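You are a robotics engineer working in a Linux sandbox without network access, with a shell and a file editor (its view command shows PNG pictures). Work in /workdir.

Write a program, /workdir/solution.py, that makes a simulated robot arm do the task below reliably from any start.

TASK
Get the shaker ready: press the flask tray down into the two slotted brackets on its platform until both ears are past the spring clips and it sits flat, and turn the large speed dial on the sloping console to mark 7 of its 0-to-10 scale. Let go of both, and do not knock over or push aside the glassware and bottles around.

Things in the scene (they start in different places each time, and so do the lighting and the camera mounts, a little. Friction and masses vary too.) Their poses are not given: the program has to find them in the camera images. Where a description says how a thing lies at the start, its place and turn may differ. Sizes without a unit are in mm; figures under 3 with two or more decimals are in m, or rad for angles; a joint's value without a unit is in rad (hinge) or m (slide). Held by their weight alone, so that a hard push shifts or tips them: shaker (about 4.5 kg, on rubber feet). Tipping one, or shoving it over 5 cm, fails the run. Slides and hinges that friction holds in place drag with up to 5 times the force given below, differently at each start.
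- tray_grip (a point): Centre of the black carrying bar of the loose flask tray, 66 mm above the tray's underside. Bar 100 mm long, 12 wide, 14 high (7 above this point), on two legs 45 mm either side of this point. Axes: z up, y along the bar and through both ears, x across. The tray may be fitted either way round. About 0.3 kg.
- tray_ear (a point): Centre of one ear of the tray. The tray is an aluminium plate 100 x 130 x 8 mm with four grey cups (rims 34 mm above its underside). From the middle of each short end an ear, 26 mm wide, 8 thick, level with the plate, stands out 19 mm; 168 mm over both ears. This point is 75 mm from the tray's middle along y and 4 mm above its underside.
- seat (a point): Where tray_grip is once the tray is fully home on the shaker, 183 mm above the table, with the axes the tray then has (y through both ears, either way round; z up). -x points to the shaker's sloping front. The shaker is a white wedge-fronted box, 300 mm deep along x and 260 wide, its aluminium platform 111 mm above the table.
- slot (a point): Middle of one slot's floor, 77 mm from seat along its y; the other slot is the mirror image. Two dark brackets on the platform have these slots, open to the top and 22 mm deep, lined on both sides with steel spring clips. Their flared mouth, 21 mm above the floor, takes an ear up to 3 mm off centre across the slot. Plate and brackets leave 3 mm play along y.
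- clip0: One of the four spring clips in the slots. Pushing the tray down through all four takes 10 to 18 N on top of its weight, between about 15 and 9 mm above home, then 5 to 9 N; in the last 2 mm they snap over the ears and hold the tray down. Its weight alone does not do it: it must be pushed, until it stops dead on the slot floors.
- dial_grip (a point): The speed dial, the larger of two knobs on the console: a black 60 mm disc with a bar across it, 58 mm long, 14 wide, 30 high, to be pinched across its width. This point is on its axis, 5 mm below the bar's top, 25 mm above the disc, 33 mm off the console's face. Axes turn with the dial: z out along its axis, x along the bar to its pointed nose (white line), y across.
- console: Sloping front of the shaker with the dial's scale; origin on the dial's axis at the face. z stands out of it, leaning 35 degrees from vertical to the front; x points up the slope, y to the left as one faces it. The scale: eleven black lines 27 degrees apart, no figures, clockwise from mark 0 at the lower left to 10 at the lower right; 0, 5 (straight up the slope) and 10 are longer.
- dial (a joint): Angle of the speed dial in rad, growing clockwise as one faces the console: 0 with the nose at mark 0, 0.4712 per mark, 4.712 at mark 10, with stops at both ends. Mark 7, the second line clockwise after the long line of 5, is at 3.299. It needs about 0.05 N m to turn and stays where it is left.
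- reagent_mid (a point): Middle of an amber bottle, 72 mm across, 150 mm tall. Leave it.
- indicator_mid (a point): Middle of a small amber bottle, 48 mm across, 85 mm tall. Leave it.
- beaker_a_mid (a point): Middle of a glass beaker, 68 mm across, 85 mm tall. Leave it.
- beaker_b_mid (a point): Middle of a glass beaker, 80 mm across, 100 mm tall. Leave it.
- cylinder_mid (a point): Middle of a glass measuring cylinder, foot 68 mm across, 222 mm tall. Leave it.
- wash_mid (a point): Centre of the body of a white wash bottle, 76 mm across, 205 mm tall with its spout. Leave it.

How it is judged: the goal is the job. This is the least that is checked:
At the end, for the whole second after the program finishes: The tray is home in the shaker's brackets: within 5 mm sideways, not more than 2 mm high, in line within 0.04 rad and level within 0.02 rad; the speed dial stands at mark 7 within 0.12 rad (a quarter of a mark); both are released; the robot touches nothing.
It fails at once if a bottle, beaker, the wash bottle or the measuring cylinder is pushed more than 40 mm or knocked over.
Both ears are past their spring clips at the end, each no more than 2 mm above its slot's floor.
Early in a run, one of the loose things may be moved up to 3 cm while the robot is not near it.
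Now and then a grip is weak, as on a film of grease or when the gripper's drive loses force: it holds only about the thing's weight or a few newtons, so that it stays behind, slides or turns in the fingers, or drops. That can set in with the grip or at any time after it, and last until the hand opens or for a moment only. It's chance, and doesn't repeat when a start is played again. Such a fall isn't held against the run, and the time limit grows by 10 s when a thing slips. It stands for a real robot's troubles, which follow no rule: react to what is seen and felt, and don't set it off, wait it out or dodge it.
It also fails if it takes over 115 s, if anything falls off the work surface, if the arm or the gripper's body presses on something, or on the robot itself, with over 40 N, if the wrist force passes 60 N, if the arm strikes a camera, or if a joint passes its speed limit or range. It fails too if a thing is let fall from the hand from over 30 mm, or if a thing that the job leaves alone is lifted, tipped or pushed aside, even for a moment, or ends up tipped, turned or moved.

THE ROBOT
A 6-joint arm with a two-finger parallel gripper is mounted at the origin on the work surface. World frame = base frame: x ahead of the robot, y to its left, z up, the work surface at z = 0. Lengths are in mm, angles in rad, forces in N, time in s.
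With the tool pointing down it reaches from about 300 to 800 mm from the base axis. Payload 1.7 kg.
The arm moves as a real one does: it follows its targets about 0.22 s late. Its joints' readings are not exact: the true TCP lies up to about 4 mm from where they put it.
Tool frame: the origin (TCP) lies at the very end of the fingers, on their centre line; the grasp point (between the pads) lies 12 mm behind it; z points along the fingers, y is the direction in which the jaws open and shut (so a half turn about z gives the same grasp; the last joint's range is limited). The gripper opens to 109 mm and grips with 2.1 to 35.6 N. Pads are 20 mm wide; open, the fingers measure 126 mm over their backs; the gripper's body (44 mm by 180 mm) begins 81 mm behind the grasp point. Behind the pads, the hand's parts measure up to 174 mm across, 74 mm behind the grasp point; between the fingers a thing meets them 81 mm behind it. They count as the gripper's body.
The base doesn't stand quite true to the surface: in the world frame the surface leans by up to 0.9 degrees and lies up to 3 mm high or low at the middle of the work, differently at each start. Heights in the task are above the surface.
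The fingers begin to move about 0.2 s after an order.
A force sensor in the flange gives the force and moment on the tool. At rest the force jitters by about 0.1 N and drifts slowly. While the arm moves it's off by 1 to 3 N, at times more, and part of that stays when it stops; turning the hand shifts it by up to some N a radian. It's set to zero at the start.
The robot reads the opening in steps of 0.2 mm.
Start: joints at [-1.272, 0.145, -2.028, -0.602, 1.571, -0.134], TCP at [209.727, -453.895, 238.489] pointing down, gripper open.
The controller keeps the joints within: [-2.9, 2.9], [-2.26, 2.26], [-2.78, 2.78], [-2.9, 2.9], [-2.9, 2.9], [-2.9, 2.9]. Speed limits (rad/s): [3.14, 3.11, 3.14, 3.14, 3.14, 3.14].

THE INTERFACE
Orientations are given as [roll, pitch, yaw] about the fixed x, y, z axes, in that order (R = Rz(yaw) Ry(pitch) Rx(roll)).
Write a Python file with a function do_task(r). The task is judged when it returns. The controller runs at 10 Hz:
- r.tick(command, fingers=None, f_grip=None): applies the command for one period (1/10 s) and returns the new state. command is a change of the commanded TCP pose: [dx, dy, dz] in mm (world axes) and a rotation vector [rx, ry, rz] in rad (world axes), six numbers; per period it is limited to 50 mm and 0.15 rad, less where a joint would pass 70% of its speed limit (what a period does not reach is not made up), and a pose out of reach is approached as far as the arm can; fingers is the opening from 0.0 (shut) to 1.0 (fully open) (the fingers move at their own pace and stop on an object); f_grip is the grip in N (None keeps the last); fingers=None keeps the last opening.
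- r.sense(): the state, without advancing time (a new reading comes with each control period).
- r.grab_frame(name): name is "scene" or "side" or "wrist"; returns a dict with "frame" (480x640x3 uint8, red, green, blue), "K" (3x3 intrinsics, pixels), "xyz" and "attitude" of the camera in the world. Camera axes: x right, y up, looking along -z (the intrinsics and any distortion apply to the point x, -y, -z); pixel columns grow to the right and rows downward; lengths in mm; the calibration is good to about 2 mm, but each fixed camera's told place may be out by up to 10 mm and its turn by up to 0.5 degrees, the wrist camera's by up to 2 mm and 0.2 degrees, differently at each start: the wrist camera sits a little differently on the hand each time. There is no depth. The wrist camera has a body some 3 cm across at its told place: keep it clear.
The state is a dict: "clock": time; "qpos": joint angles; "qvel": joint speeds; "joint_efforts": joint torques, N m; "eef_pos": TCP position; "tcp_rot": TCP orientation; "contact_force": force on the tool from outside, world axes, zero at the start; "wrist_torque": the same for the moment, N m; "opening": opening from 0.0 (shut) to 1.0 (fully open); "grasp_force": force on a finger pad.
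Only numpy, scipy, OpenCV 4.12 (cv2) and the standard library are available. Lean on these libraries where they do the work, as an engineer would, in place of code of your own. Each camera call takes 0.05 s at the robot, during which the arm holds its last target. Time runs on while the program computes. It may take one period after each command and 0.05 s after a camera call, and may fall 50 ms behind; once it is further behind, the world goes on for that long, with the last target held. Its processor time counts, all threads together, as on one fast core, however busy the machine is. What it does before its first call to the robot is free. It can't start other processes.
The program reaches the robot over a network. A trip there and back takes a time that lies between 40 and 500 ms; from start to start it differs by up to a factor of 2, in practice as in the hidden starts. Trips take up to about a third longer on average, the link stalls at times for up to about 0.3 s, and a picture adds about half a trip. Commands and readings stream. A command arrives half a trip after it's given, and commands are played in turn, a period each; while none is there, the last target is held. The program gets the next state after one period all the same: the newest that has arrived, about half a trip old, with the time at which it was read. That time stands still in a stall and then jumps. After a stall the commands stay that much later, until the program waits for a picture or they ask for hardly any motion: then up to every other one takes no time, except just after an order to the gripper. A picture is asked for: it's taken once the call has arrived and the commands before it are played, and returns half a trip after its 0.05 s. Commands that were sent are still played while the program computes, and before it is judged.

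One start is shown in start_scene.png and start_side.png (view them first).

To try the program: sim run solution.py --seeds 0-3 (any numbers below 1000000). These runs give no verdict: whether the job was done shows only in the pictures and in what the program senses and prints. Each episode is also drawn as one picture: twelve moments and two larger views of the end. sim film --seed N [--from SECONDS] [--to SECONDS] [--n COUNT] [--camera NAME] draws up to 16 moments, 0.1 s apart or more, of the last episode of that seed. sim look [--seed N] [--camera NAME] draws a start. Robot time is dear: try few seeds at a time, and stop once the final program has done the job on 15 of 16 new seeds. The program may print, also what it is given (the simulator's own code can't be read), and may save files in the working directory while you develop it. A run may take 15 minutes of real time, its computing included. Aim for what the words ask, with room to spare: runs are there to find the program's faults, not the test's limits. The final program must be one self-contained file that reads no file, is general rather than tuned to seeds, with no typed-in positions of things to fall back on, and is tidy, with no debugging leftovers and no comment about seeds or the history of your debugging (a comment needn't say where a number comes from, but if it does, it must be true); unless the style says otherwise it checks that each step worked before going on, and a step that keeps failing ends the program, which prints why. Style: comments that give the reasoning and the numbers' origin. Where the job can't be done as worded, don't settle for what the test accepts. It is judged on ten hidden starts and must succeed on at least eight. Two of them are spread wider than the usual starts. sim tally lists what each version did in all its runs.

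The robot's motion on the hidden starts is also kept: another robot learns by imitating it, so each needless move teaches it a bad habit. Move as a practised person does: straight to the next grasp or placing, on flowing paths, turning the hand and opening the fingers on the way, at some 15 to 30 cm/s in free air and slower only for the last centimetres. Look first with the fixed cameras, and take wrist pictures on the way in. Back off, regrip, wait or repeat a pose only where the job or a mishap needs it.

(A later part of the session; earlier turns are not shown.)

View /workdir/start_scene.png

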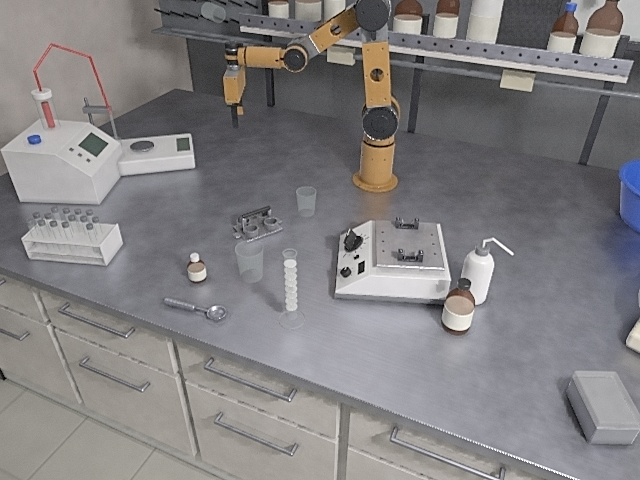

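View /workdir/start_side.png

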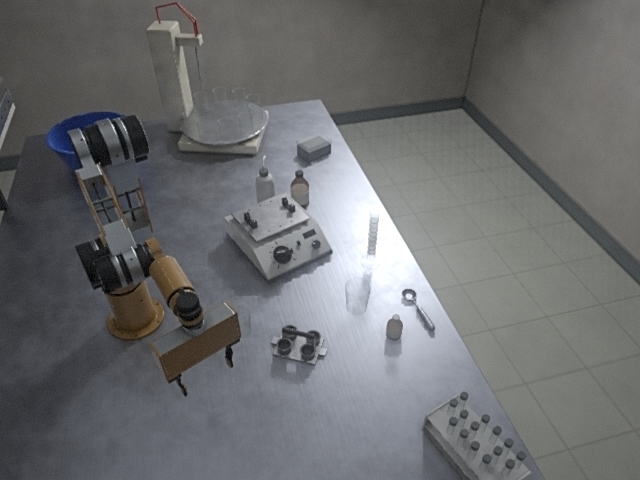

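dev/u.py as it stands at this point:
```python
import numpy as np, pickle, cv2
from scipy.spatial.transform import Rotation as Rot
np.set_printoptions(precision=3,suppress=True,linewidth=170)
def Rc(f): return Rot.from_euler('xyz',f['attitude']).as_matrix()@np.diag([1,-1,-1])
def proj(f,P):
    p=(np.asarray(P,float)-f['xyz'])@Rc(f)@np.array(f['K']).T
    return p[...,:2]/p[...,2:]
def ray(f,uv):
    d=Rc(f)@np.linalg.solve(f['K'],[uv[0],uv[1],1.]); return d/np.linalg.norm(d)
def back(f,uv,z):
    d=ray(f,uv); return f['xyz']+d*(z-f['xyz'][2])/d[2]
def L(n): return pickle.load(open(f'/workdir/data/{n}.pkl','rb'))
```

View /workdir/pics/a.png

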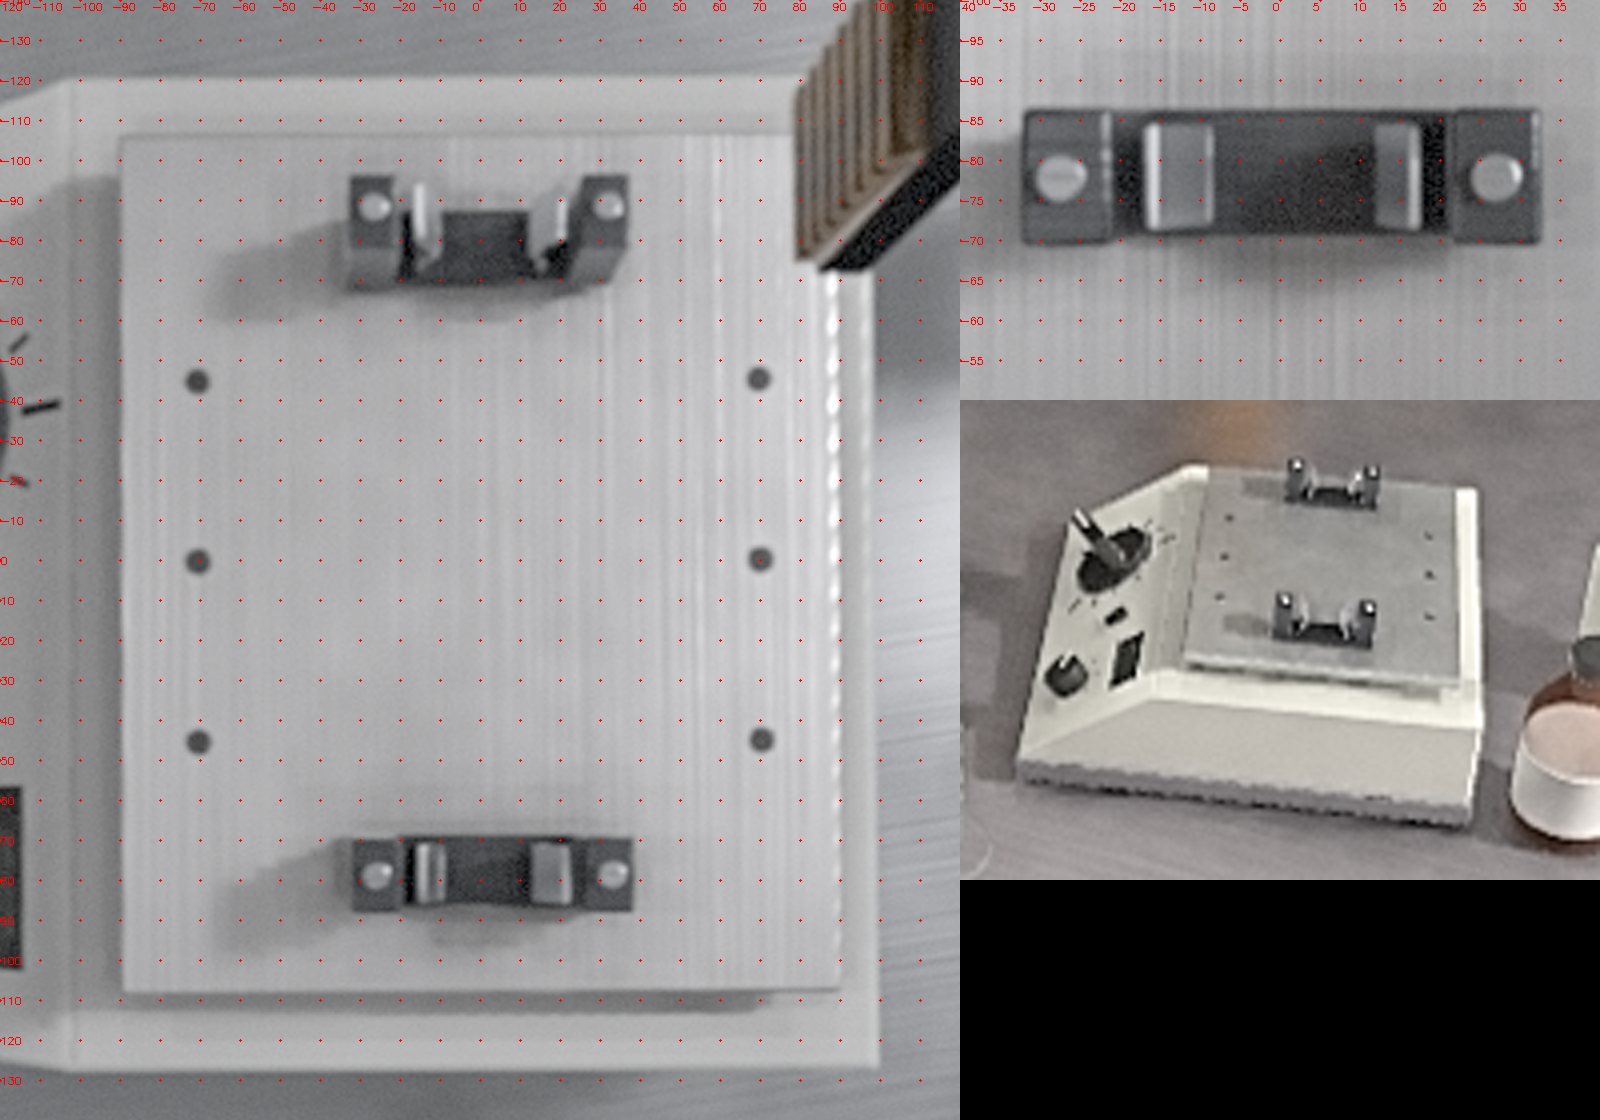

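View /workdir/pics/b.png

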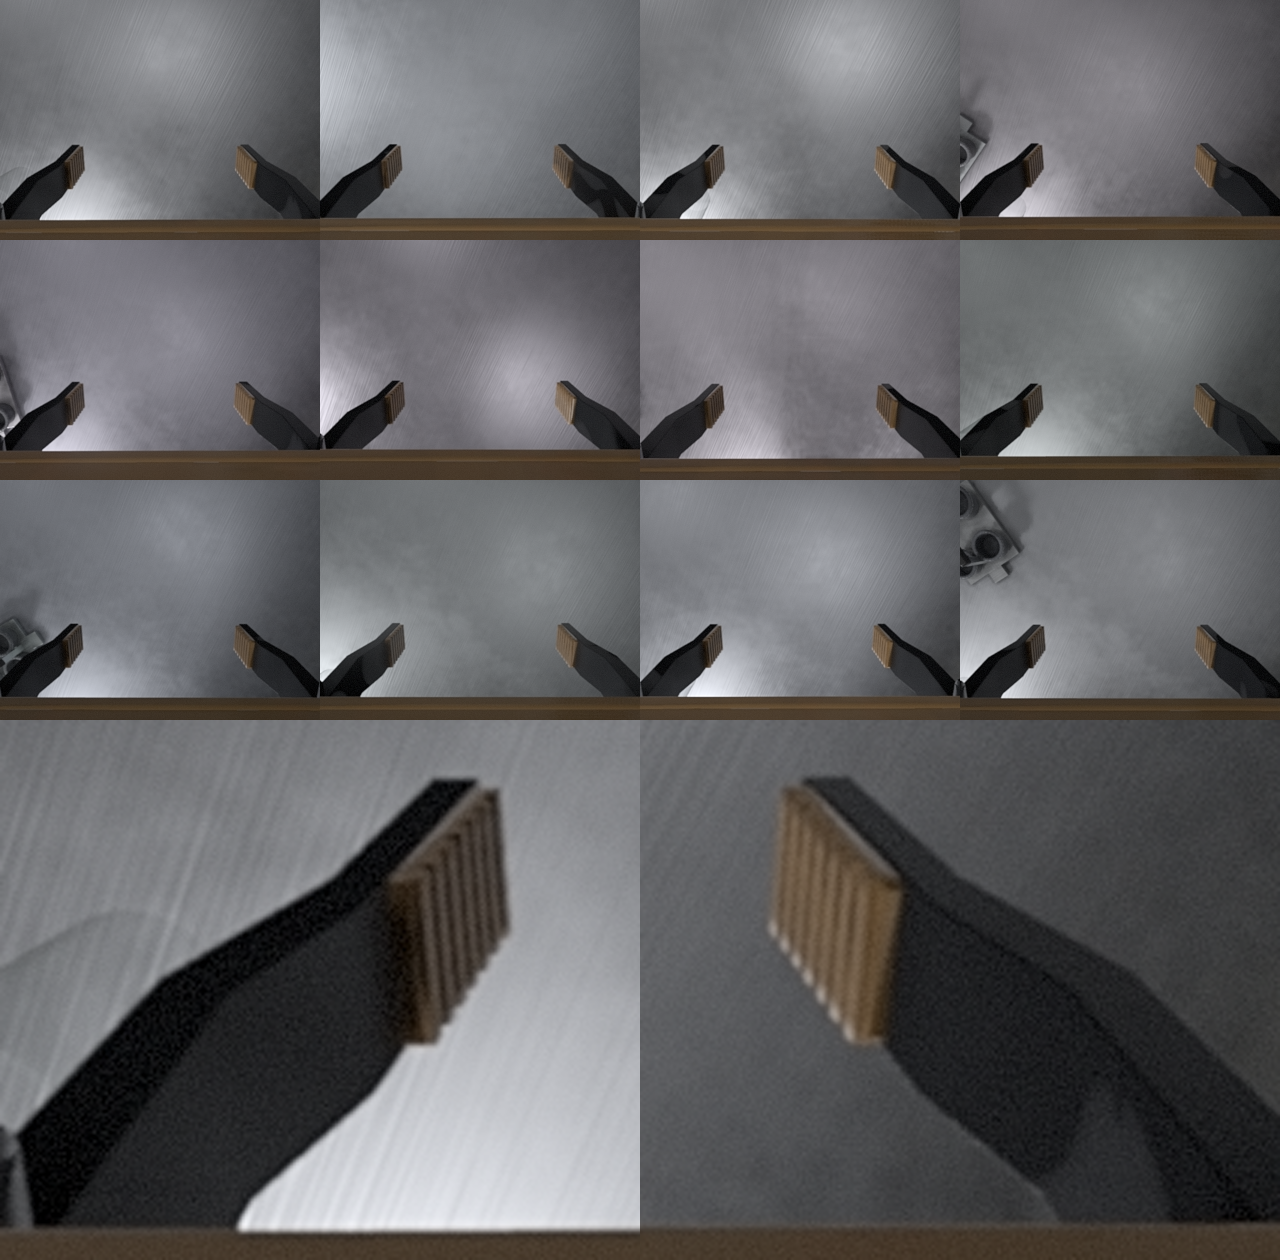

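```bash
cd /workdir/dev; python3 - <<'E'
from u import *
from scipy.optimize import least_squares
K=np.array([[480.0752,0,314.866],[0,480.0752,239.5314],[0,0,1]])
R=Rot.from_euler('xyz',[-.2387,.0007,1.5707]).as_matrix()
z=lambda x,y:np.array([(x+.5)/3.005-.5 if x<640 else 427+(x-640+.5)/3.005-.5,270+(y-720+.5)/3-.5])
pts=[(z(498,790),(1,-1,0)),(z(511,932),(-1,-1,0)),(z(783,790),(1,1,0)),(z(769,932),(-1,1,0))]
def res(x):
    r=[]
    for uv,(a,b,c) in pts:
        p=K@R.T@(np.array([a*x[3],b*54.5,-1.])-x[:3]); r+=list(p[:2]/p[2]-uv)
    return r
s=least_squares(res,[64,0,-160,9]);print(s.x,s.fun);c=s.x[:3]
for X,ps in [(10,[(478,779),(433,779),(322,886),(163,977),(18,1130),(803,778),(848,778),(958,880),(1135,972),(1279,1105)]),(-10,[(405,1046),(373,1090),(252,1196),(238,1228),(887,1046),(920,1088),(1042,1190)])]:
    for p in ps:
        d=R@np.linalg.solve(K,[*z(*p),1]); print(c+d*(X-c[0])/d[0])
log=L('survey0')['log']
for p,w,s in log[:32]: print(p,s['eef_pos']-p,round(s['clock'],2),s['contact_force'])
qv=np.array([s['qvel'] for _,_,s in log]);print(abs(qv).max(0),[log[i][2]['clock'] for i in abs(qv).argmax(0)])
E
```

```text
[  67.601   -1.876 -161.509    9.089] [ 0.32  -0.004 -0.328  0.061 -0.36  -0.05   0.369 -0.005]
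[ 10.    -57.301   0.284]
[ 10.    -62.628   0.286]
[ 10.    -62.741 -30.704]
[ 10.    -68.287 -49.58 ]
[ 10.    -66.43  -72.219]
[10.    57.442  0.587]
[10.    62.782  0.585]
[ 10.     62.641 -29.319]
[ 10.     69.195 -48.742]
[ 10.     68.069 -69.167]
[-10.    -58.14  -25.995]
[-10.    -58.234 -34.37 ]
[-10.    -62.24  -51.245]
[-10.    -61.381 -55.6  ]
[-10.     58.842 -26.057]
[-10.     58.942 -34.073]
[-10.     62.811 -50.465]
[ 211.27  -452.827  238.442] [-1.684 -0.635 -0.764] 0.0 [0. 0. 0.]
[ 215.716 -449.752  238.308] [-6.121 -3.696 -0.641] 0.11 [-0.072  0.162  0.026]
[ 222.788 -444.859  238.093] [-13.182  -8.602  -0.411] 0.21 [-0.015 -0.007  0.1  ]
[ 232.21  -438.341  237.808] [-22.617 -15.106  -0.141] 0.27 [-0.029 -0.192 -0.035]
[ 243.704 -430.389  237.46 ] [-32.89  -22.492   0.202] 0.38 [-0.775 -0.156  0.081]
[ 256.996 -421.194  237.057] [-41.63  -29.227   0.517] 0.49 [-0.812  0.15  -0.309]
[ 271.808 -410.947  236.609] [-49.274 -33.881   0.471] 0.61 [-0.691 -0.452  0.274]
[ 287.863 -399.84   236.122] [-58.217 -40.107   1.064] 0.69 [-1.86   0.207 -0.261]
[ 304.887 -388.063  235.607] [-62.627 -43.471   1.685] 0.81 [-1.355 -0.884 -0.169]
[ 322.601 -375.808  235.07 ] [-70.923 -49.327   2.064] 0.88 [-1.703 -0.785 -0.475]
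[ 340.73  -363.266  234.521] [-77.558 -53.979   2.294] 0.97 [-1.518 -0.539 -1.031]
[ 358.997 -350.629  233.968] [-72.819 -50.813   2.51 ] 1.12 [-1.655  0.518 -0.691]
[ 377.126 -338.087  233.419] [-74.489 -51.559   3.406] 1.22 [ 0.247  0.079 -1.073]
[ 394.84  -325.832  232.882] [-79.732 -54.058   3.672] 1.29 [-2.007 -0.98   0.03 ]
[ 411.864 -314.055  232.367] [-81.235 -53.589   2.751] 1.38 [-0.351  1.618 -0.784]
[ 427.919 -302.948  231.88 ] [-76.385 -50.228   2.571] 1.5 [-1.02   1.379 -0.385]
[ 442.731 -292.701  231.432] [-77.698 -51.278   2.74 ] 1.57 [-1.383  0.36  -0.021]
[ 456.023 -283.506  231.029] [-71.655 -47.387   2.844] 1.68 [-1.636 -0.071 -0.323]
[ 467.517 -275.554  230.681] [-67.139 -44.697   3.111] 1.77 [-1.365  0.858 -0.333]
[ 476.939 -269.036  230.396] [-55.647 -37.532   3.491] 1.9 [-0.669 -0.449 -0.322]
[ 484.011 -264.143  230.181] [-44.965 -30.662   3.699] 2.02 [-1.433  0.378 -0.106]
[ 488.457 -261.068  230.047] [-40.974 -27.628   3.29 ] 2.08 [-1.509  0.035 -0.312]
[ 490. -260.  230.] [-28.938 -19.712   2.337] 2.2 [-2.526  0.568 -0.328]
[ 490. -260.  230.] [-18.167 -12.54    1.207] 2.31 [-0.706  0.569  0.32 ]
[ 490. -260.  230.] [-10.95   -7.572   0.526] 2.4 [-1.326  0.585 -0.951]
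[ 490. -260.  230.] [-5.75  -3.978  0.166] 2.49 [-1.467 -0.448 -1.458]
[ 490. -260.  230.] [-2.172 -1.489  0.047] 2.61 [-0.724  0.01  -0.563]
[ 490. -260.  230.] [-1.157 -0.831  0.081] 2.68 [-1.323 -0.067 -0.661]
[ 490. -260.  230.] [-0.515 -0.443  0.172] 2.8 [-1.219 -0.079 -0.688]
[ 490.234 -260.138  229.519] [-0.264  0.089  0.526] 3.28 [-1.145 -0.077 -0.438]
[ 490.908 -260.536  228.137] [-0.937  0.509  1.878] 3.34 [-0.966 -0.112 -0.487]
[ 491.978 -261.166  225.943] [-1.978  1.165  4.076] 3.5 [-1.013  0.157 -0.387]
[0.442 0.826 0.873 2.024 0.683 1.017] [1.3833, 32.4667, 32.8667, 32.65, 24.775, 27.4333]
```

```bash
cd /workdir/dev; cat > p1_vision.py <<'E'
from collections import namedtuple

import cv2
import numpy as np
from scipy.interpolate import BSpline
from scipy.spatial.transform import Rotation

cv2.setNumThreads(1)  # The time of all threads is charged, so more gain nothing.

# ---------------------------------------------------------------------------
# Poses: 4x4 matrices, lengths in mm
# ---------------------------------------------------------------------------


def shift(x=0.0, y=0.0, z=0.0):
    pose = np.eye(4)
    pose[:3, 3] = x, y, z
    return pose


def turn(x=0.0, y=0.0, z=0.0):
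    """Rotation by the rotation vector (x, y, z)."""
    pose = np.eye(4)
    pose[:3, :3] = cv2.Rodrigues(np.array([x, y, z], float))[0]
    return pose


def pose_from(xyz, roll_pitch_yaw):
    return shift(*xyz) @ turn(*Rotation.from_euler("xyz", roll_pitch_yaw).as_rotvec())


def rotvec(pose):
    return Rotation.from_matrix(pose[:3, :3]).as_rotvec()


def apply(pose, points):
    return np.asarray(points, float) @ pose[:3, :3].T + pose[:3, 3]


def yaw_of(pose):
    return np.arctan2(pose[1, 0], pose[0, 0])


def wrap(angle):
    return (angle + np.pi) % (2 * np.pi) - np.pi


inv = np.linalg.inv
norm = np.linalg.norm

# ---------------------------------------------------------------------------
# Shapes. Sizes are the task's where it gives them; the others (holes, screws,
# cups, console layout, finger outline) were measured in wrist-camera pictures.
# ---------------------------------------------------------------------------

# The tray's origin is the middle of its underside. The shaker's origin is on
# the table under `seat`. Both have the task's axes.
BAR_HEIGHT = 66.0
HOME = shift(z=183.0 - BAR_HEIGHT)
CONSOLE = shift(-150.0, 45.0, 61.5) @ turn(y=-np.radians(35))
MARK = 0.4712
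DIAL_GOAL = 7 * MARK

# A model is a list of convex parts in the order in which they cover each other
# seen from above. `dark` runs from 0 (white) to 1 (black). A part with a
# `window` shows only through that opening, as a cup's floor through its rim.
Part = namedtuple("Part", "corners dark window", defaults=[None])
TABLE_DARK = 0.2


def box(xs, ys, zs):
    return np.array([(x, y, z) for x in xs for y in ys for z in zs], float)


def rounded_box(half_x, half_y, low, high, edge):
    """A box with its edges chamfered by `edge`."""
    def inset(dx, dy, dz):
        return box((dx - half_x, half_x - dx), (dy - half_y, half_y - dy), (low + dz, high - dz))
    return np.vstack([inset(0, edge, edge), inset(edge, 0, edge), inset(edge, edge, 0)])


def cylinder(x, y, radius, zs, sides=24):
    angles = np.arange(sides) * 2 * np.pi / sides
    return np.array([(x + radius * np.cos(a), y + radius * np.sin(a), z)
                     for z in zs for a in angles])


def placed(pose, parts):
    return [part._replace(corners=apply(pose, part.corners)) for part in parts]


def dial_frame(angle):
    """The dial's axes in the shaker frame; at mark 5 its nose is up the slope."""
    return CONSOLE @ turn(z=5 * MARK - angle)


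def tray_model():
    cups = [(x, y) for x in (-27, 27) for y in (-37, 37)]
    parts = [Part(box((-50, 50), (-65, 65), (0, 8)), 0.15),
             Part(box((-13, 13), (-84, 84), (0, 8)), 0.15)]
    parts += [Part(cylinder(x, y, 23, (8, 33)), 0.45) for x, y in cups]
    parts += [Part(cylinder(x, y, 19, (10,)), 0.9, cylinder(x, y, 19, (33,))) for x, y in cups]
    parts += [Part(box((-4, 4), (y - 3, y + 3), (8, 59)), 0.15) for y in (-45, 45)]
    return parts + [Part(rounded_box(6, 50, 59, 73, 1.2), 1.0)]


def shaker_model():
    body = np.vstack([box((-195, 105), (-130, 130), (20, 30)),
                      box((-105, 105), (-130, 130), (93,))])
    parts = [Part(box((-195, 105), (-130, 130), (6, 20)), 0.45), Part(body, 0.0)]
    for mark in range(11):
        end, half = (45, 0.9) if mark % 5 else (51, 1.2)
        parts += placed(dial_frame(mark * MARK), [Part(box((37, end), (-half, half), (0,)), 1.0)])
    parts += placed(CONSOLE, [Part(box((15.5, 37), (-150, -100), (0, 1)), 1.0),  # display
                              Part(box((3, 19), (-77.5, -67.5), (0, 6)), 1.0),  # switch
                              Part(cylinder(-19, -125, 14, (0, 16)), 1.0),  # small knob
                              Part(cylinder(0, 0, 31.5, (1, 7), 40), 1.0)])  # dial's disc
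    parts.append(Part(box((-90, 90), (-107, 107), (111,)), 0.15))
    parts += [Part(cylinder(x, y, 3, (111,), 10), 0.9) for x in (-70, 70) for y in (-45, 0, 45)]
    for y in (-77, 77):
        across = (y - 8.3, y + 8.3)
        parts.append(Part(box((-32, 32), across, (111, 117)), 1.0))
        parts += [Part(box((s * 21.5, s * 32), across, (111, 139)), 1.0) for s in (-1, 1)]
        parts += [Part(cylinder(s * 27, y, 3, (139, 141), 10), 0.15) for s in (-1, 1)]
    return parts


TRAY = tray_model()
SHAKER = shaker_model()
DIAL_BAR = [Part(rounded_box(29, 7, 7, 38, 1.2), 1.0),
            Part(box((1, 28), (-2, 2), (38.5,)), 0.0)]  # the white line

# Outline of a finger as the wrist camera sees it, in the tool frame with y
# counted outward from the pad's face.
FINGER = np.array([(10, 13, -71), (10, 14.2, -49), (10, 8.2, -30), (10, 8.2, 0.4),
                   (10, 2.9, 0.4), (9.1, 0, -1), (-9.1, 0, -1), (-9.1, 0, -25),
                   (-10, 4, -26), (-10, 4.1, -34.2), (-10, 8, -51), (-10, 8, -71)])
FULL_OPENING = 109.0


def finger_outlines(opening):
    right = FINGER + (0, opening / 2, 0)
    return right, (right * (1, -1, 1))[::-1]


# ---------------------------------------------------------------------------
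# Vision: template search for a rough pose, then a fit to the edges
# ---------------------------------------------------------------------------


class View:
    """A picture, its camera's pose (x right, y down, z ahead) and its usable pixels."""

    def __init__(self, shot):
        self.grey = cv2.cvtColor(shot["frame"], cv2.COLOR_RGB2GRAY).astype(np.float32)
        self.smooth = cv2.GaussianBlur(self.grey, (0, 0), 0.7)
        self.K = np.array(shot["K"], float)
        self.pose = pose_from(shot["xyz"], shot["attitude"]) @ turn(x=np.pi)
        self.free = np.ones(self.grey.shape, np.uint8)
        self.tool = None  # For a wrist picture: the TCP's pose as it was taken.

    def projection(self, pose):
        return self.K @ (inv(self.pose) @ pose)[:3]

    def hide(self, pose, outlines, margin):
        for outline in outlines:
            pixels = np.int32(project(self.projection(pose), outline))
            hull = cv2.convexHull(pixels)
            cv2.fillConvexPoly(self.free, hull, 0)
            cv2.polylines(self.free, [hull], True, 0, 2 * margin)


def project(projection, points):
    p = points @ projection[:, :3].T + projection[:, 3]
    return (p[..., :2] / np.maximum(p[..., 2:], 1e-6)).astype(np.float32)


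def sample(image, pixels, how=cv2.INTER_LINEAR):
    grid = np.float32(pixels).reshape(len(pixels), -1, 2)
    return cv2.remap(image, grid, None, how).reshape(pixels.shape[:-1])


def draw(parts, projection, size, values, background):
    """Paint each part's silhouette with its value."""
    image = np.full(size, background, np.uint8)
    for part, value in zip(parts, values):
        hull = cv2.convexHull(project(projection, part.corners))
        if part.window is not None:
            window = cv2.convexHull(project(projection, part.window))
            hull = cv2.intersectConvexConvex(hull, window)[1]
        if hull is not None:
            cv2.fillConvexPoly(image, np.int32(np.round(hull * 16)), int(value), shift=4)
    return image


def search(views, parts, centre, reach, attitudes, cell):
    """Best match of a model within `reach` of `centre`, at that height: (score, pose).

    Pictures and model are both cast onto a level plane through the model's dark
    parts, in cells of `cell` mm. Moving the thing then only slides its template,
    and the cameras' correlations can be added.
    """
    dark = np.vstack([part.corners.mean(0) for part in parts if part.dark > 0.5])
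    height = centre[2] + (dark[:, 2].min() + dark[:, 2].max()) / 2
    half = int((max(norm(part.corners, axis=1).max() for part in parts)) / cell) + 2
    steps = int(reach / cell)
    side, blur, fine = 2 * (half + steps) + 1, 20.0 / cell, 3
    shades = [255 * part.dark for part in parts]
    scores = np.zeros((len(attitudes), 2 * steps + 1, 2 * steps + 1), np.float32)

    def plane_to_picture(view, cells, zoom=1):
        corner = (cells + 0.5 - 0.5 / zoom) * cell
        plane = shift(centre[0] - corner, centre[1] - corner, height)
        return view.projection(plane)[:, [0, 1, 3]] * (cell / zoom, cell / zoom, 1)

    for view in views:
        pixels_per_cell = cell * view.K[0, 0] / norm(view.pose[:3, 3] - centre)
        grey = cv2.GaussianBlur(view.grey, (0, 0), 0.4 * pixels_per_cell)
        grey, free = (cv2.warpPerspective(image, plane_to_picture(view, half + steps), (side, side),
                                          flags=cv2.INTER_LINEAR | cv2.WARP_INVERSE_MAP)
                      for image in (grey, np.float32(view.free)))
        # Darkness against the surroundings, squashed so that glare cannot outvote the shape.
        free = np.float32(free > 0.99)
        level = np.log(grey + 10)
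        around = cv2.GaussianBlur(level * free, (0, 0), blur)
        around /= cv2.GaussianBlur(free, (0, 0), blur) + 1e-6
        picture = np.tanh((around - level) / 0.4) * free
        # The floor of 0.01 keeps a blank patch from matching by its noise.
        power = cv2.boxFilter(picture ** 2 + 0.01, -1, (2 * half + 1,) * 2, normalize=False)
        power = np.sqrt(power[half:-half, half:-half])
        to_plane = inv(plane_to_picture(view, half, fine))
        for score, attitude in zip(scores, attitudes):
            model = draw(parts, to_plane @ view.projection(shift(*centre) @ attitude),
                         (fine * (2 * half + 1),) * 2, shades, 255 * TABLE_DARK)
            model = np.float32(cv2.resize(model, (2 * half + 1,) * 2, interpolation=cv2.INTER_AREA))
            model -= cv2.GaussianBlur(model, (0, 0), blur)
            match = cv2.matchTemplate(picture, model / norm(model), cv2.TM_CCORR) / power
            if len(views) > 1:  # Each fixed camera may be out by 10 mm.
                slack = np.ones((2 * round(10 / cell) + 1,) * 2, np.uint8)
                match = cv2.blur(cv2.dilate(match, slack), slack.shape)
            score += match / len(views)
    best, row, column = np.unravel_index(scores.argmax(), scores.shape)
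    place = shift(*centre) @ shift((column - steps) * cell, (row - steps) * cell)
    return float(scores.max()), place @ attitudes[best]


def along_outline(projection, starts, ends, spacing):
    """Points every `spacing` pixels on 3D segments: (points, picture normals, segment)."""
    span = project(projection, ends) - project(projection, starts)
    length = norm(span, axis=1) + 1e-6
    total = np.cumsum(length)
    at = np.arange(spacing / 2, total[-1], spacing)
    segment = np.searchsorted(total, at)
    left = ((total[segment] - at) / length[segment])[:, None]
    normals = (span[:, ::-1] * (1, -1) / length[:, None])[segment]
    return ends[segment] + left * (starts - ends)[segment], normals, segment


def visible_edges(view, parts, pose, spacing=4):
    """A model's visible silhouette: (points, outward normals, contrast signs).

    The sign is that of the brightness step outward, and 0 between shades so
    alike that the lighting decides it.
    """
    projection = view.projection(pose)
    loops, owners = [], []
    for number, part in enumerate(parts, 1):
        for corners in (part.corners, part.window):
            if corners is not None:
                hull = cv2.convexHull(project(projection, corners), returnPoints=False)
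                loops.append(corners[hull[:, 0]])
                owners += [number] * len(hull)
    ends = np.vstack([np.roll(loop, -1, 0) for loop in loops])
    points, normals, segment = along_outline(projection, np.vstack(loops), ends, spacing)
    pixels = project(projection, points)
    labels = draw(parts, projection, view.free.shape, range(1, len(parts) + 1), 0)
    inside, outside = (sample(labels, pixels + step * normals, cv2.INTER_NEAREST)
                       for step in (-1, 2))
    darks = np.array([TABLE_DARK] + [part.dark for part in parts])
    contrast = darks[inside] - darks[outside]
    keep = (inside == np.array(owners)[segment]) & (outside < inside) & (abs(contrast) > 0.01)
    for step in (-4, 4):
        keep &= sample(view.free, pixels + step * normals, cv2.INTER_NEAREST) > 0
    return points[keep], normals[keep], (np.sign(contrast) * (abs(contrast) > 0.4))[keep]


def edge_offsets(view, pixels, normals, signs, reach):
    """Distance along each normal to the picture's edge, and whether there is one."""
    steps = np.arange(-reach - 2, reach + 3)
    profile = sample(view.smooth, pixels[:, None] + steps[:, None] * normals[:, None])
    slope = (profile[:, 2:] - profile[:, :-2]) / 2
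    slope = np.where(signs[:, None] == 0, abs(slope), slope * signs[:, None])
    before, here, after = slope[:, :-2], slope[:, 1:-1], slope[:, 2:]
    peaks = (here >= before) & (here > after) & (here > 1.5)  # above the pixel noise
    merit = peaks * here / (1 + 2 * (steps[2:-2] / reach) ** 2)
    best = np.arange(len(pixels)), merit.argmax(1)
    bend = np.minimum(before[best] - 2 * here[best] + after[best], -1e-6)
    return best[1] - reach + (before[best] - after[best]) / (2 * bend), peaks[best]


Fit = namedtuple("Fit", "pose support")


def fit_edges(view, edges_at, guess, spread, reaches=(9, 6, 4, 3, 2, 2)):
    """Fit a pose to a picture's edges by robust Gauss-Newton steps.

    `spread` is how far the guess may be out along and about its own axes; it
    holds what the picture does not show. `support` is the share of the model's
    edge points that have a picture edge within a pixel.
    """
    pose, support, spread = guess, 0.0, np.array(spread, float)
    for count, reach in enumerate(reaches):
        if count % 2 == 0:
            points, normals, signs = edges_at(pose)
        if len(points) < 12:
            return Fit(guess, 0.0)
        projection = view.projection(pose)
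        pixels = project(projection, points)
        offsets, found = edge_offsets(view, pixels, normals, signs, reach)
        depth = points @ projection[2, :3] + projection[2, 3]
        pull = normals @ projection[:2, :3] - np.outer((normals * pixels).sum(1), projection[2, :3])
        jacobian = np.hstack([pull, np.cross(points, pull)]) / depth[:, None]
        moved = inv(guess) @ pose
        moved = np.r_[moved[:3, 3], rotvec(moved)]
        step = np.zeros(6)
        for scale in np.geomspace(reach / 2, reach / 5, 4):
            weight = found / (1 + ((offsets - jacobian @ step) / scale) ** 2)
            weighted = jacobian.T * weight
            step = np.linalg.solve(weighted @ jacobian + np.diag(spread ** -2),
                                   weighted @ np.where(found, offsets, 0) - moved / spread ** 2)
        pose = pose @ shift(*step[:3]) @ turn(*step[3:])
        support = np.mean(found & (abs(offsets - jacobian @ step) < 1))
    return Fit(pose, support)


def fit_model(view, parts, guess, spread, **options):
    return fit_edges(view, lambda pose: visible_edges(view, parts, pose), guess, spread, **options)
E
cat > v.py <<'E'
from u import *
import time
from p1_vision import *
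def overlay(view,items,zoom=1,roi=None):
    im=cv2.cvtColor(np.uint8(255*(view.grey/255)**.75),cv2.COLOR_GRAY2BGR); im[view.free==0,0]=160
    im=cv2.resize(im,None,fx=zoom,fy=zoom,interpolation=cv2.INTER_CUBIC)
    for parts,pose in items:
        P,n,s=visible_edges(view,parts,pose,3); px=project(view.projection(pose),P)
        if not len(P): continue
        o,f=edge_offsets(view,px,n,s,2)
        for p,g in zip(px,f&(abs(o)<1)): cv2.circle(im,tuple(np.int32(np.round((p+.5)*zoom-.5)).tolist()),1 if zoom>1 else 0,(0,255,0) if g else (0,0,255),-1)
    if roi: x,y,w,h=[int(v*zoom) for v in roi]; im=im[y:y+h,x:x+w]
    return im
def mont(ims,n,name='a'):
    ims=list(ims)+[ims[0]*0]*(-len(ims)%n); cv2.imwrite(f'/workdir/pics/{name}.png',np.vstack([np.hstack(ims[i:i+n]) for i in range(0,len(ims),n)]))
def fmt(T): return np.r_[T[:3,3].round(1),Rot.from_matrix(T[:3,:3]).as_euler('xyz')]
E
cat > t1.py <<'E'
from v import *
F=L('survey0')['frames'];ims=[];out=[]
for i,f in enumerate(F):
    v=View(f); tool=pose_from(f['s']['eef_pos'],f['s']['tcp_rot']); v.pose=tool@shift(3.3,.5,.3)@inv(tool)@v.pose
    v.hide(tool,finger_outlines(109),4); v.free[415:]=0
    t=time.time()
    if i<3: parts=TRAY; sc,g=search([v],parts,np.array([535,-280,0]),45,[turn(z=.5+a) for a in np.linspace(-.2,.2,9)],2.5)
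    else: parts=SHAKER+placed(dial_frame(1.33),DIAL_BAR); sc,g=search([v],parts,np.array([560,124,0]),45,[turn(z=1.42+a) for a in np.linspace(-.09,.09,7)],3)
    t1=time.time(); r=fit_model(v,parts,g,[5,5,5,.02,.02,.05]); print(i,round(sc,2),fmt(g),fmt(r.pose),round(r.support,2),round(t1-t,3),round(time.time()-t1,3))
    ims.append(overlay(v,[(parts,r.pose)],1.5)); out.append((v,r.pose))
pickle.dump(out,open('../data/fits0.pkl','wb'))
mont([ims[i] for i in (0,2,4,7,10,12)],2)
E
python3 t1.py
```

View /workdir/pics/a.png

```text
0 0.74 [ 537.5 -290.     0.     0.     0.     0.5] [ 538.2   -290.1     -2.8      0.006    0.006    0.499] 0.63 0.021 0.009
1 0.74 [ 545.  -277.5    0.     0.     0.     0.5] [ 545.4   -277.5     -3.5      0.014    0.018    0.502] 0.54 0.016 0.008
2 0.73 [ 545.  -277.5    0.     0.     0.     0.5] [ 545.9   -277.4     -3.2      0.012   -0.01     0.5  ] 0.57 0.016 0.009
3 0.47 [566.   133.     0.     0.     0.     1.42] [565.1   132.4     4.2    -0.005  -0.012   1.425] 0.8 0.024 0.011
4 0.4 [566.   130.     0.     0.     0.     1.42] [565.5   131.4     3.4    -0.007  -0.003   1.424] 0.7 0.022 0.013
5 0.49 [566.   130.     0.     0.     0.     1.42] [566.    132.5     3.5    -0.008  -0.01    1.423] 0.69 0.024 0.012
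6 0.62 [566.   130.     0.     0.     0.     1.42] [564.3   131.2     2.2     0.007  -0.002   1.426] 0.83 0.022 0.012
7 0.62 [566.   130.     0.     0.     0.     1.42] [565.3   131.      2.2     0.007  -0.004   1.425] 0.64 0.022 0.013
8 0.33 [569.   130.     0.     0.     0.     1.42] [566.6   134.2     2.7     0.009  -0.017   1.425] 0.68 0.025 0.012
9 0.28 [569.   133.     0.     0.     0.     1.42] [568.8   130.8     2.6    -0.009  -0.009   1.425] 0.69 0.024 0.012
10 0.45 [569.   130.     0.     0.     0.     1.42] [567.2   131.6     2.1     0.002  -0.004   1.428] 0.52 0.025 0.016
11 0.39 [569.   127.     0.     0.     0.     1.42] [567.    128.6     2.6     0.005   0.004   1.422] 0.7 0.027 0.014
12 0.6 [566.   130.     0.     0.     0.     1.42] [566.2   131.3     2.3     0.007  -0.008   1.427] 0.84 0.025 0.014
13 0.51 [569.   130.     0.     0.     0.     1.42] [567.1   130.1     2.      0.     -0.003   1.426] 0.74 0.024 0.013
```

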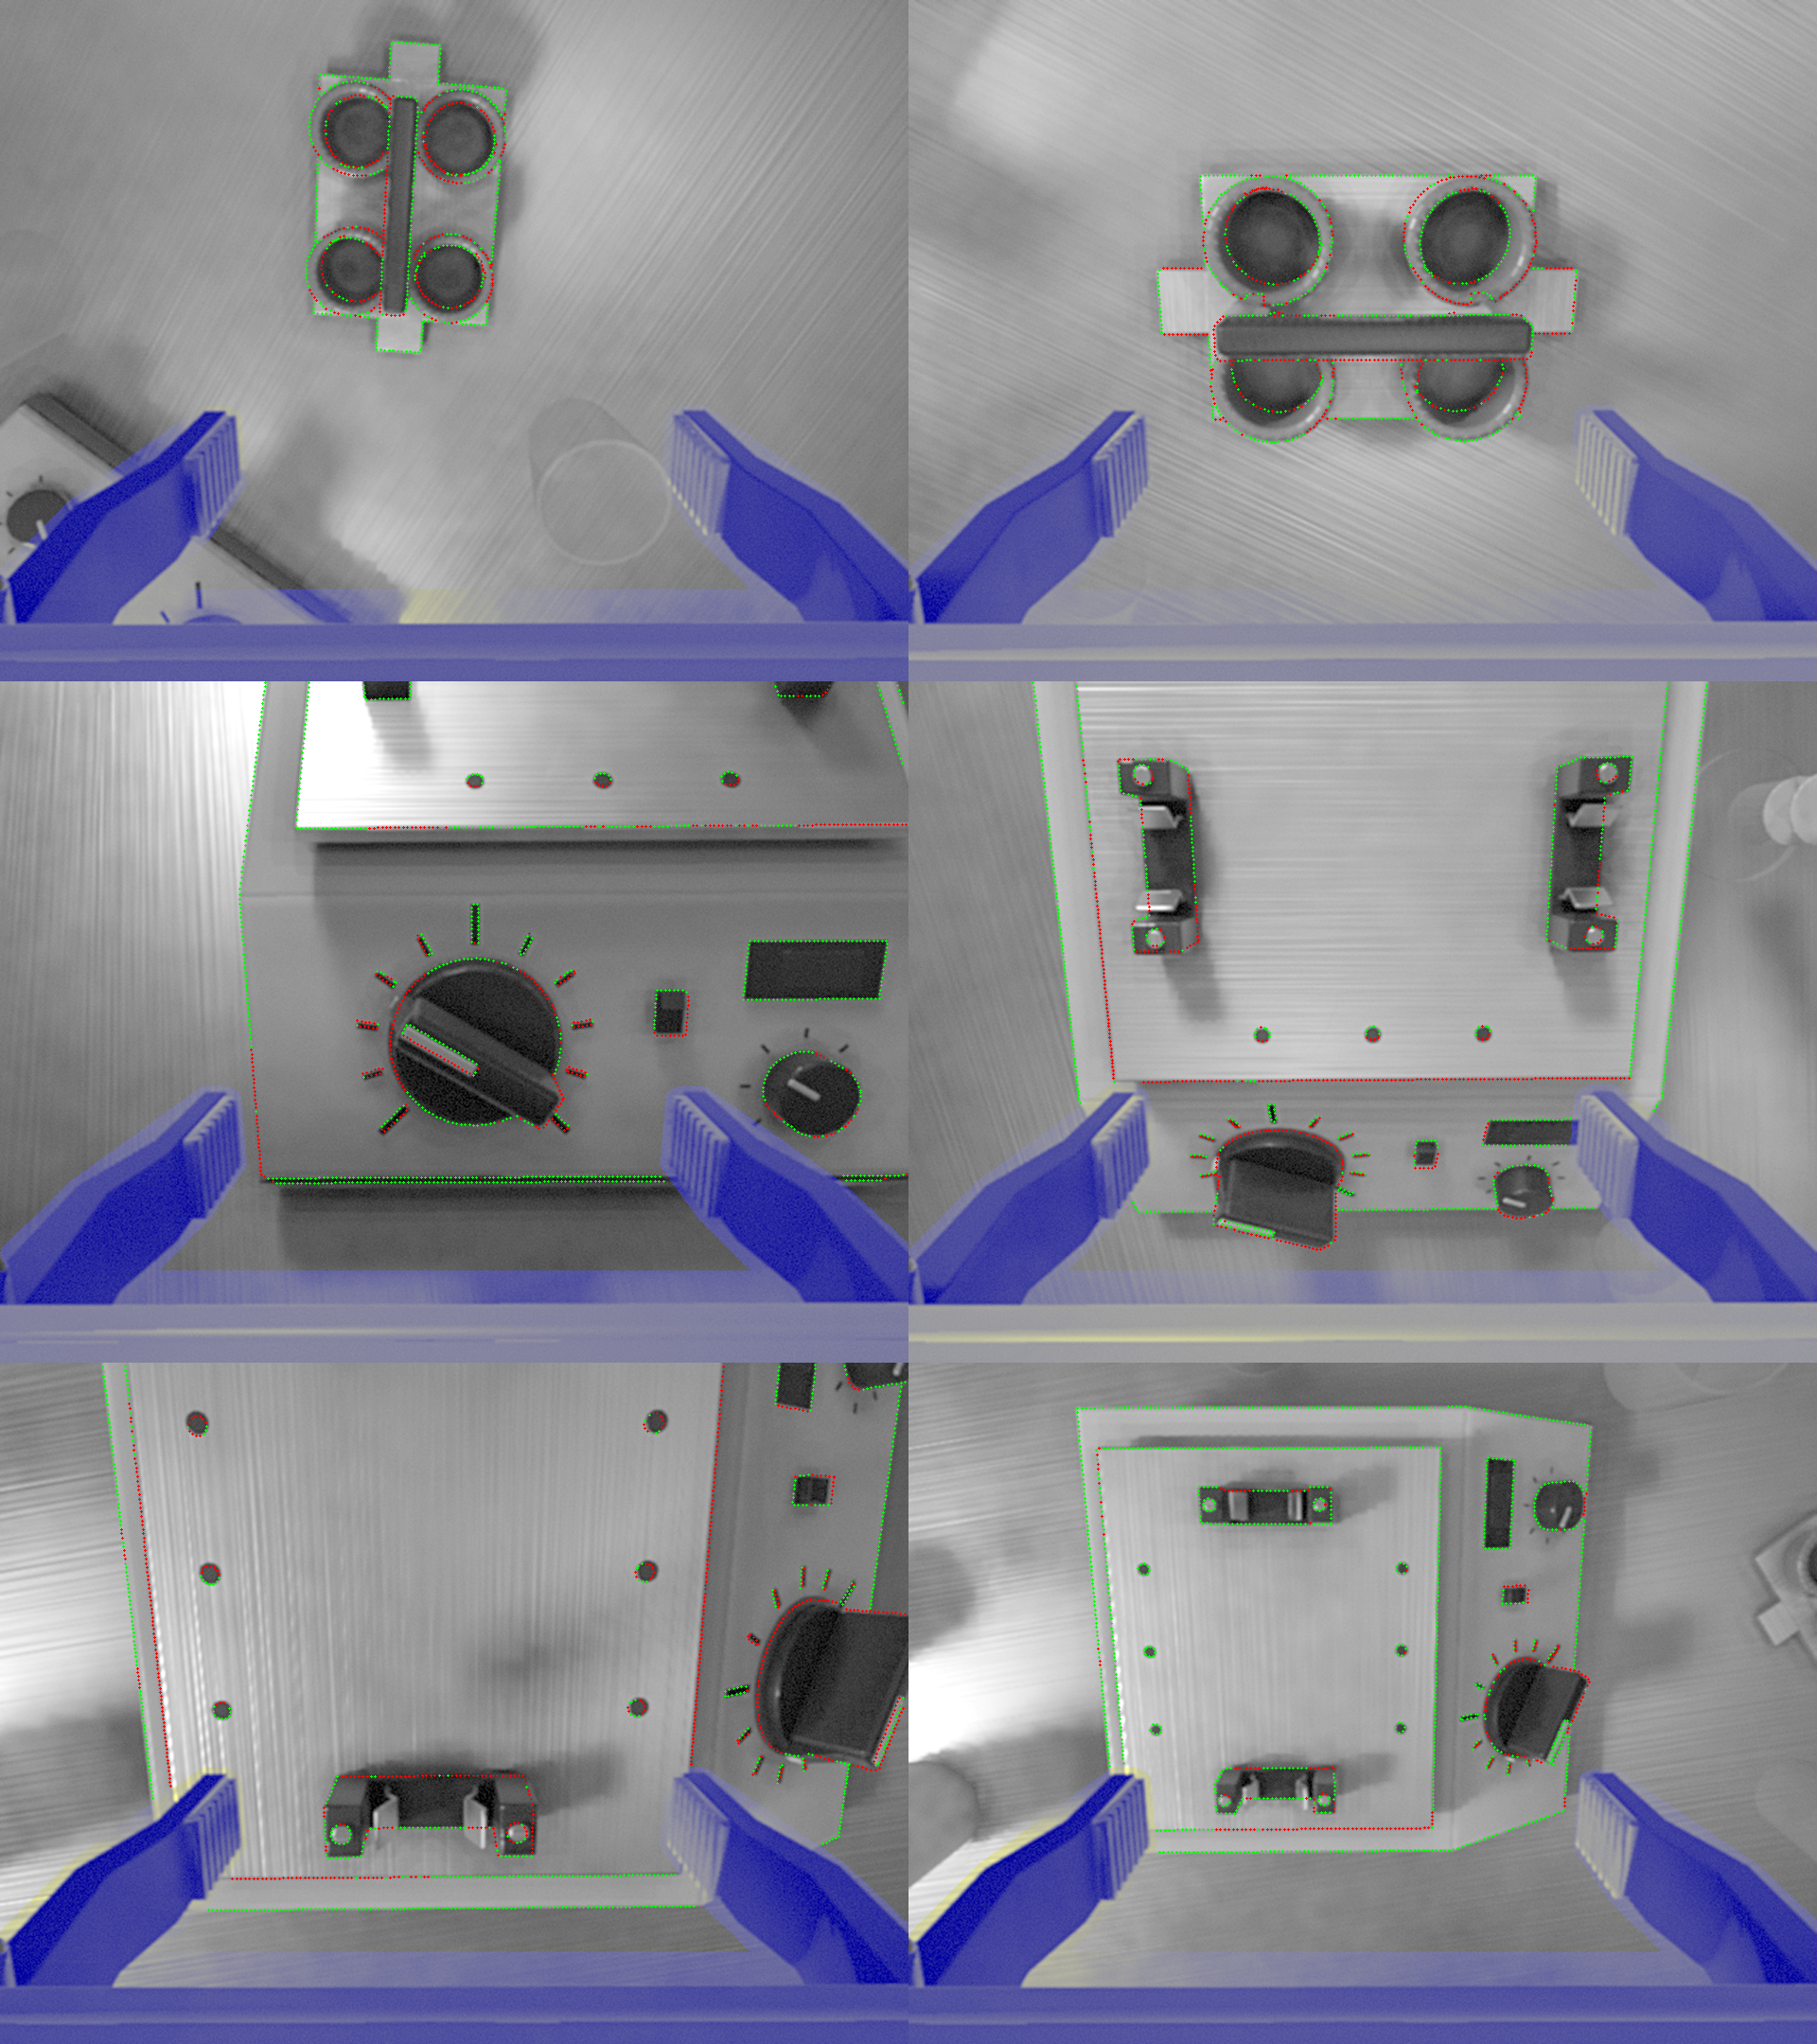

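```bash
cd /workdir/dev; cat > dims.py <<'E'
from v import *
from types import SimpleNamespace as NS
def tray(p):
    cups = [(x, y) for x in (-p.cx, p.cx) for y in (-p.cy, p.cy)]
    parts = [Part(box((-p.px, p.px), (-p.py, p.py), (p.pz, 8)), 0.15), Part(box((-p.ex, p.ex), (-p.ey, p.ey), (p.pz, 8)), 0.15)]
    parts += [Part(np.vstack([cylinder(x, y, p.ro, (p.zo,)),cylinder(x,y,p.rb,(8,))]), 0.45) for x, y in cups]
    parts += [Part(cylinder(x, y, p.rf, (p.zf,)), 0.9, cylinder(x, y, p.ri, (p.zi,))) for x, y in cups]
    parts += [Part(box((-4, 4), (y - 3, y + 3), (8, 59)), 0.15) for y in (-45, 45)]
    return parts + [Part(rounded_box(p.bx, p.by, 59, 73, p.be), 1.0)]
TP=dict(cx=(27,2),cy=(37,2),px=(50,.02),py=(65,.02),pz=(0,.01),ex=(13,.02),ey=(84,.02),ro=(23,2),rb=(22.5,2),zo=(33,1),rf=(19.5,2),zf=(10,3),ri=(19.5,2),zi=(33,1),bx=(6,.3),by=(50,.3),be=(2,1))
def shaker(p,ang=None):
    CON=shift(p.dx,p.dy,p.dz)@turn(y=-np.radians(35)); df=lambda a:CON@turn(z=5*MARK-a)
    body = np.vstack([box((p.x0, p.x2), (-p.w, p.w), (20, p.z0)), box((p.x1, p.x2), (-p.w, p.w), (p.z1,))])
    parts = [Part(box((-195, 105), (-130, 130), (6, 20)), 0.45), Part(body, 0.0)]
    for mark in range(11):
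        end, half = (p.m1, p.h1) if mark % 5 else (p.m2, p.h2)
        parts += placed(df(mark * MARK), [Part(box((p.m0, end), (-half, half), (.3,)), 1.0)])
    parts += placed(CON, [Part(box((p.a0,p.a1), (p.a2,p.a3), (0, p.a4)), 1.0),Part(box((p.s0,p.s1), (p.s2,p.s3), (0,p.s4)), 1.0),
                          Part(cylinder(p.k0,p.k1,p.k2, (0,p.k3)), 1.0),Part(cylinder(0, 0, p.r, (p.r0,p.r1), 40), 1.0)])
    parts.append(Part(box((-p.px, p.px), (-p.py,p.py), (p.pz,)), 0.15))
    parts += [Part(cylinder(x, y, p.hr, (p.hz,), 10), 0.9) for x in (-70, 70) for y in (-45, 0, 45)]
    for y in (-p.by, p.by):
        across = (y - p.bw, y + p.bw)
        parts.append(Part(box((-p.b1, p.b1), across, (111, 117)), 1.0))
        parts += [Part(box((s * p.b0, s * p.b1), across, (111, p.bz)), 1.0) for s in (-1, 1)]
        parts += [Part(cylinder(s * p.sx, y, p.sr, (139, p.sz), 10), 0.15) for s in (-1, 1)]
    return parts+placed(df(p.ang if ang is None else ang),[Part(rounded_box(p.l, p.lw, 7, 38, p.le), 1.0),Part(box((p.w0,p.w1), (-p.ww,p.ww), (p.wz,)), 0.0)])
SP=dict(dx=(-150,2),dy=(45,1),dz=(61.5,2),x0=(-195,2),x1=(-105,2),x2=(105,2),w=(130,1),z0=(30,2),z1=(93,2),m0=(37,1),m1=(45,1),m2=(51,1),h1=(.9,.3),h2=(1.2,.3),
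a0=(15.5,1),a1=(37,1),a2=(-150,1),a3=(-100,1),a4=(1,1),s0=(3,1),s1=(19,1),s2=(-77,1),s3=(-67,1),s4=(5,2),k0=(-19,1),k1=(-125,1),k2=(14,1),k3=(16,2),r=(31.5,1),r0=(1,2),r1=(7,2),
px=(90,1),py=(107,1),pz=(111,1),hr=(3,.5),hz=(111.2,.3),by=(77,.1),bw=(8.3,1),b0=(21.5,1),b1=(32,1),bz=(139,.1),sx=(27,1),sr=(3,.5),sz=(141,1),ang=(1.33,.05),l=(29,1),lw=(7,.3),le=(2,1),w0=(1,1),w1=(28,1),ww=(2,.5),wz=(38.5,.5))
def run(model,PP,data,extra=None):
    names=list(PP); x0=np.array([PP[k][0] for k in names],float); sg=np.array([PP[k][1] for k in names],float); x=x0.copy(); n=len(x)
    poses=[d[1] for d in data]
    mk=lambda x,k:model(NS(**dict(zip(names,x))),*data[k][2:])
    allc=lambda parts:[c for p in parts for c in (p.corners,p.window) if c is not None]
    for it in range(8):
        N=n+6*len(data);H=np.zeros((N,N));g=np.zeros(N);H[:n,:n]=np.diag(sg**-2);g[:n]=(x0-x)/sg**2;sup=[]
        for k,d in enumerate(data):
            v=d[0]
            if k==0 or len(d)>2:
                parts=mk(x,k); C=np.vstack(allc(parts)); dC=np.array([(np.vstack(allc(mk(x+1e-3*e,k)))-C)/1e-3 for e in np.eye(n)])
            Pm=v.projection(poses[k]);I=[];J=[];o=0
            for c in allc(parts):
                h=cv2.convexHull(project(Pm,c),returnPoints=False)[:,0]+o;o+=len(c);I+=list(h);J+=list(np.roll(h,-1))
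            I=np.array(I);J=np.array(J);P,nr,s=visible_edges(v,parts,poses[k],3)
            E=C[J]-C[I];t=(((P[:,None]-C[I])*E).sum(2)/((E*E).sum(1)+1e-9)).clip(0,1);b=norm(P[:,None]-C[I]-t[...,None]*E,axis=2).argmin(1);t=t[np.arange(len(P)),b][:,None]
            px=project(Pm,P);off,f=edge_offsets(v,px,nr,s,3 if it<4 else 2)
            pull=(nr@Pm[:2,:3]-np.outer((nr*px).sum(1),Pm[2,:3]))/(P@Pm[2,:3]+Pm[2,3])[:,None]
            A=np.zeros((len(P),N));A[:,:n]=((dC[:,I[b]]*(1-t)+dC[:,J[b]]*t)*pull).sum(2).T;A[:,n+6*k:n+6*k+6]=np.c_[pull,np.cross(P,pull)]
            off=np.where(f,off,0);w=f/(1+(off/(1.2 if it<4 else .5))**2);H+=(A.T*w)@A;g+=(A.T*w)@off;sup.append(np.mean(f&(abs(off)<1)))
        s=np.linalg.solve(H+1e-6*np.eye(N),g);x+=s[:n]
        poses=[T@shift(*d[:3])@turn(*d[3:]) for T,d in zip(poses,s[n:].reshape(-1,6))]
    print({k:round(float(a),2) for k,a in zip(names,x)});print(np.round(sup,2))
    return poses
if __name__=='__main__':
    D=L('fits0')
    for T in run(tray,TP,D[:3]): print(fmt(T))
    for T in run(shaker,SP,D[3:]): print(fmt(T@shift(z=117)))
E
python3 dims.py
```

```text
{'cx': 26.19, 'cy': 36.33, 'px': 49.98, 'py': 65.01, 'pz': 0.0, 'ex': 12.99, 'ey': 84.01, 'ro': 23.73, 'rb': 21.27, 'zo': 34.07, 'rf': 18.76, 'zf': 12.72, 'ri': 18.52, 'zi': 32.86, 'bx': 5.36, 'by': 49.74, 'be': 1.93}
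[0.76 0.73 0.75]
[ 538.1   -290.1     -2.3      0.014   -0.006    0.5  ]
[ 546.2   -277.3     -3.       0.015   -0.002    0.5  ]
[ 546.2   -277.5     -2.8      0.014    0.       0.501]
{'dx': -150.67, 'dy': 45.03, 'dz': 61.16, 'x0': -194.87, 'x1': -105.05, 'x2': 104.82, 'w': 129.97, 'z0': 31.42, 'z1': 92.74, 'm0': 37.23, 'm1': 45.04, 'm2': 52.0, 'h1': 1.18, 'h2': 1.39, 'a0': 16.36, 'a1': 37.87, 'a2': -150.02, 'a3': -100.57, 'a4': 0.68, 's0': 4.28, 's1': 19.64, 's2': -76.9, 's3': -67.6, 's4': 4.41, 'k0': -18.08, 'k1': -125.37, 'k2': 14.14, 'k3': 15.0, 'r': 32.76, 'r0': -0.11, 'r1': 2.12, 'px': 89.14, 'py': 106.66, 'pz': 110.31, 'hr': 3.34, 'hz': 110.93, 'by': 77.03, 'bw': 8.48, 'b0': 21.83, 'b1': 32.39, 'bz': 138.85, 'sx': 26.99, 'sr': 2.9, 'sz': 141.13, 'ang': 1.33, 'l': 28.81, 'lw': 6.58, 'le': 2.88, 'w0': 1.69, 'w1': 28.22, 'ww': 2.35, 'wz': 37.82}
[0.88 0.86 0.86 0.93 0.93 0.95 0.89 0.87 0.82 0.93 0.93]
[564.4   131.1   121.     -0.006  -0.012   1.424]
[564.5   131.2   120.3    -0.007  -0.003   1.423]
[565.    131.    120.9    -0.006  -0.014   1.424]
[565.    130.    120.2     0.007  -0.012   1.426]
[566.    130.    119.8     0.007  -0.01    1.426]
[566.9   131.5   120.      0.004  -0.011   1.426]
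[567.5   129.6   120.1    -0.007  -0.013   1.424]
[568.    130.4   119.9     0.005  -0.013   1.425]
[567.3   128.4   120.3     0.006  -0.003   1.424]
[566.9   129.8   120.4     0.006  -0.015   1.425]
[567.2   128.9   119.9     0.002  -0.013   1.426]
```

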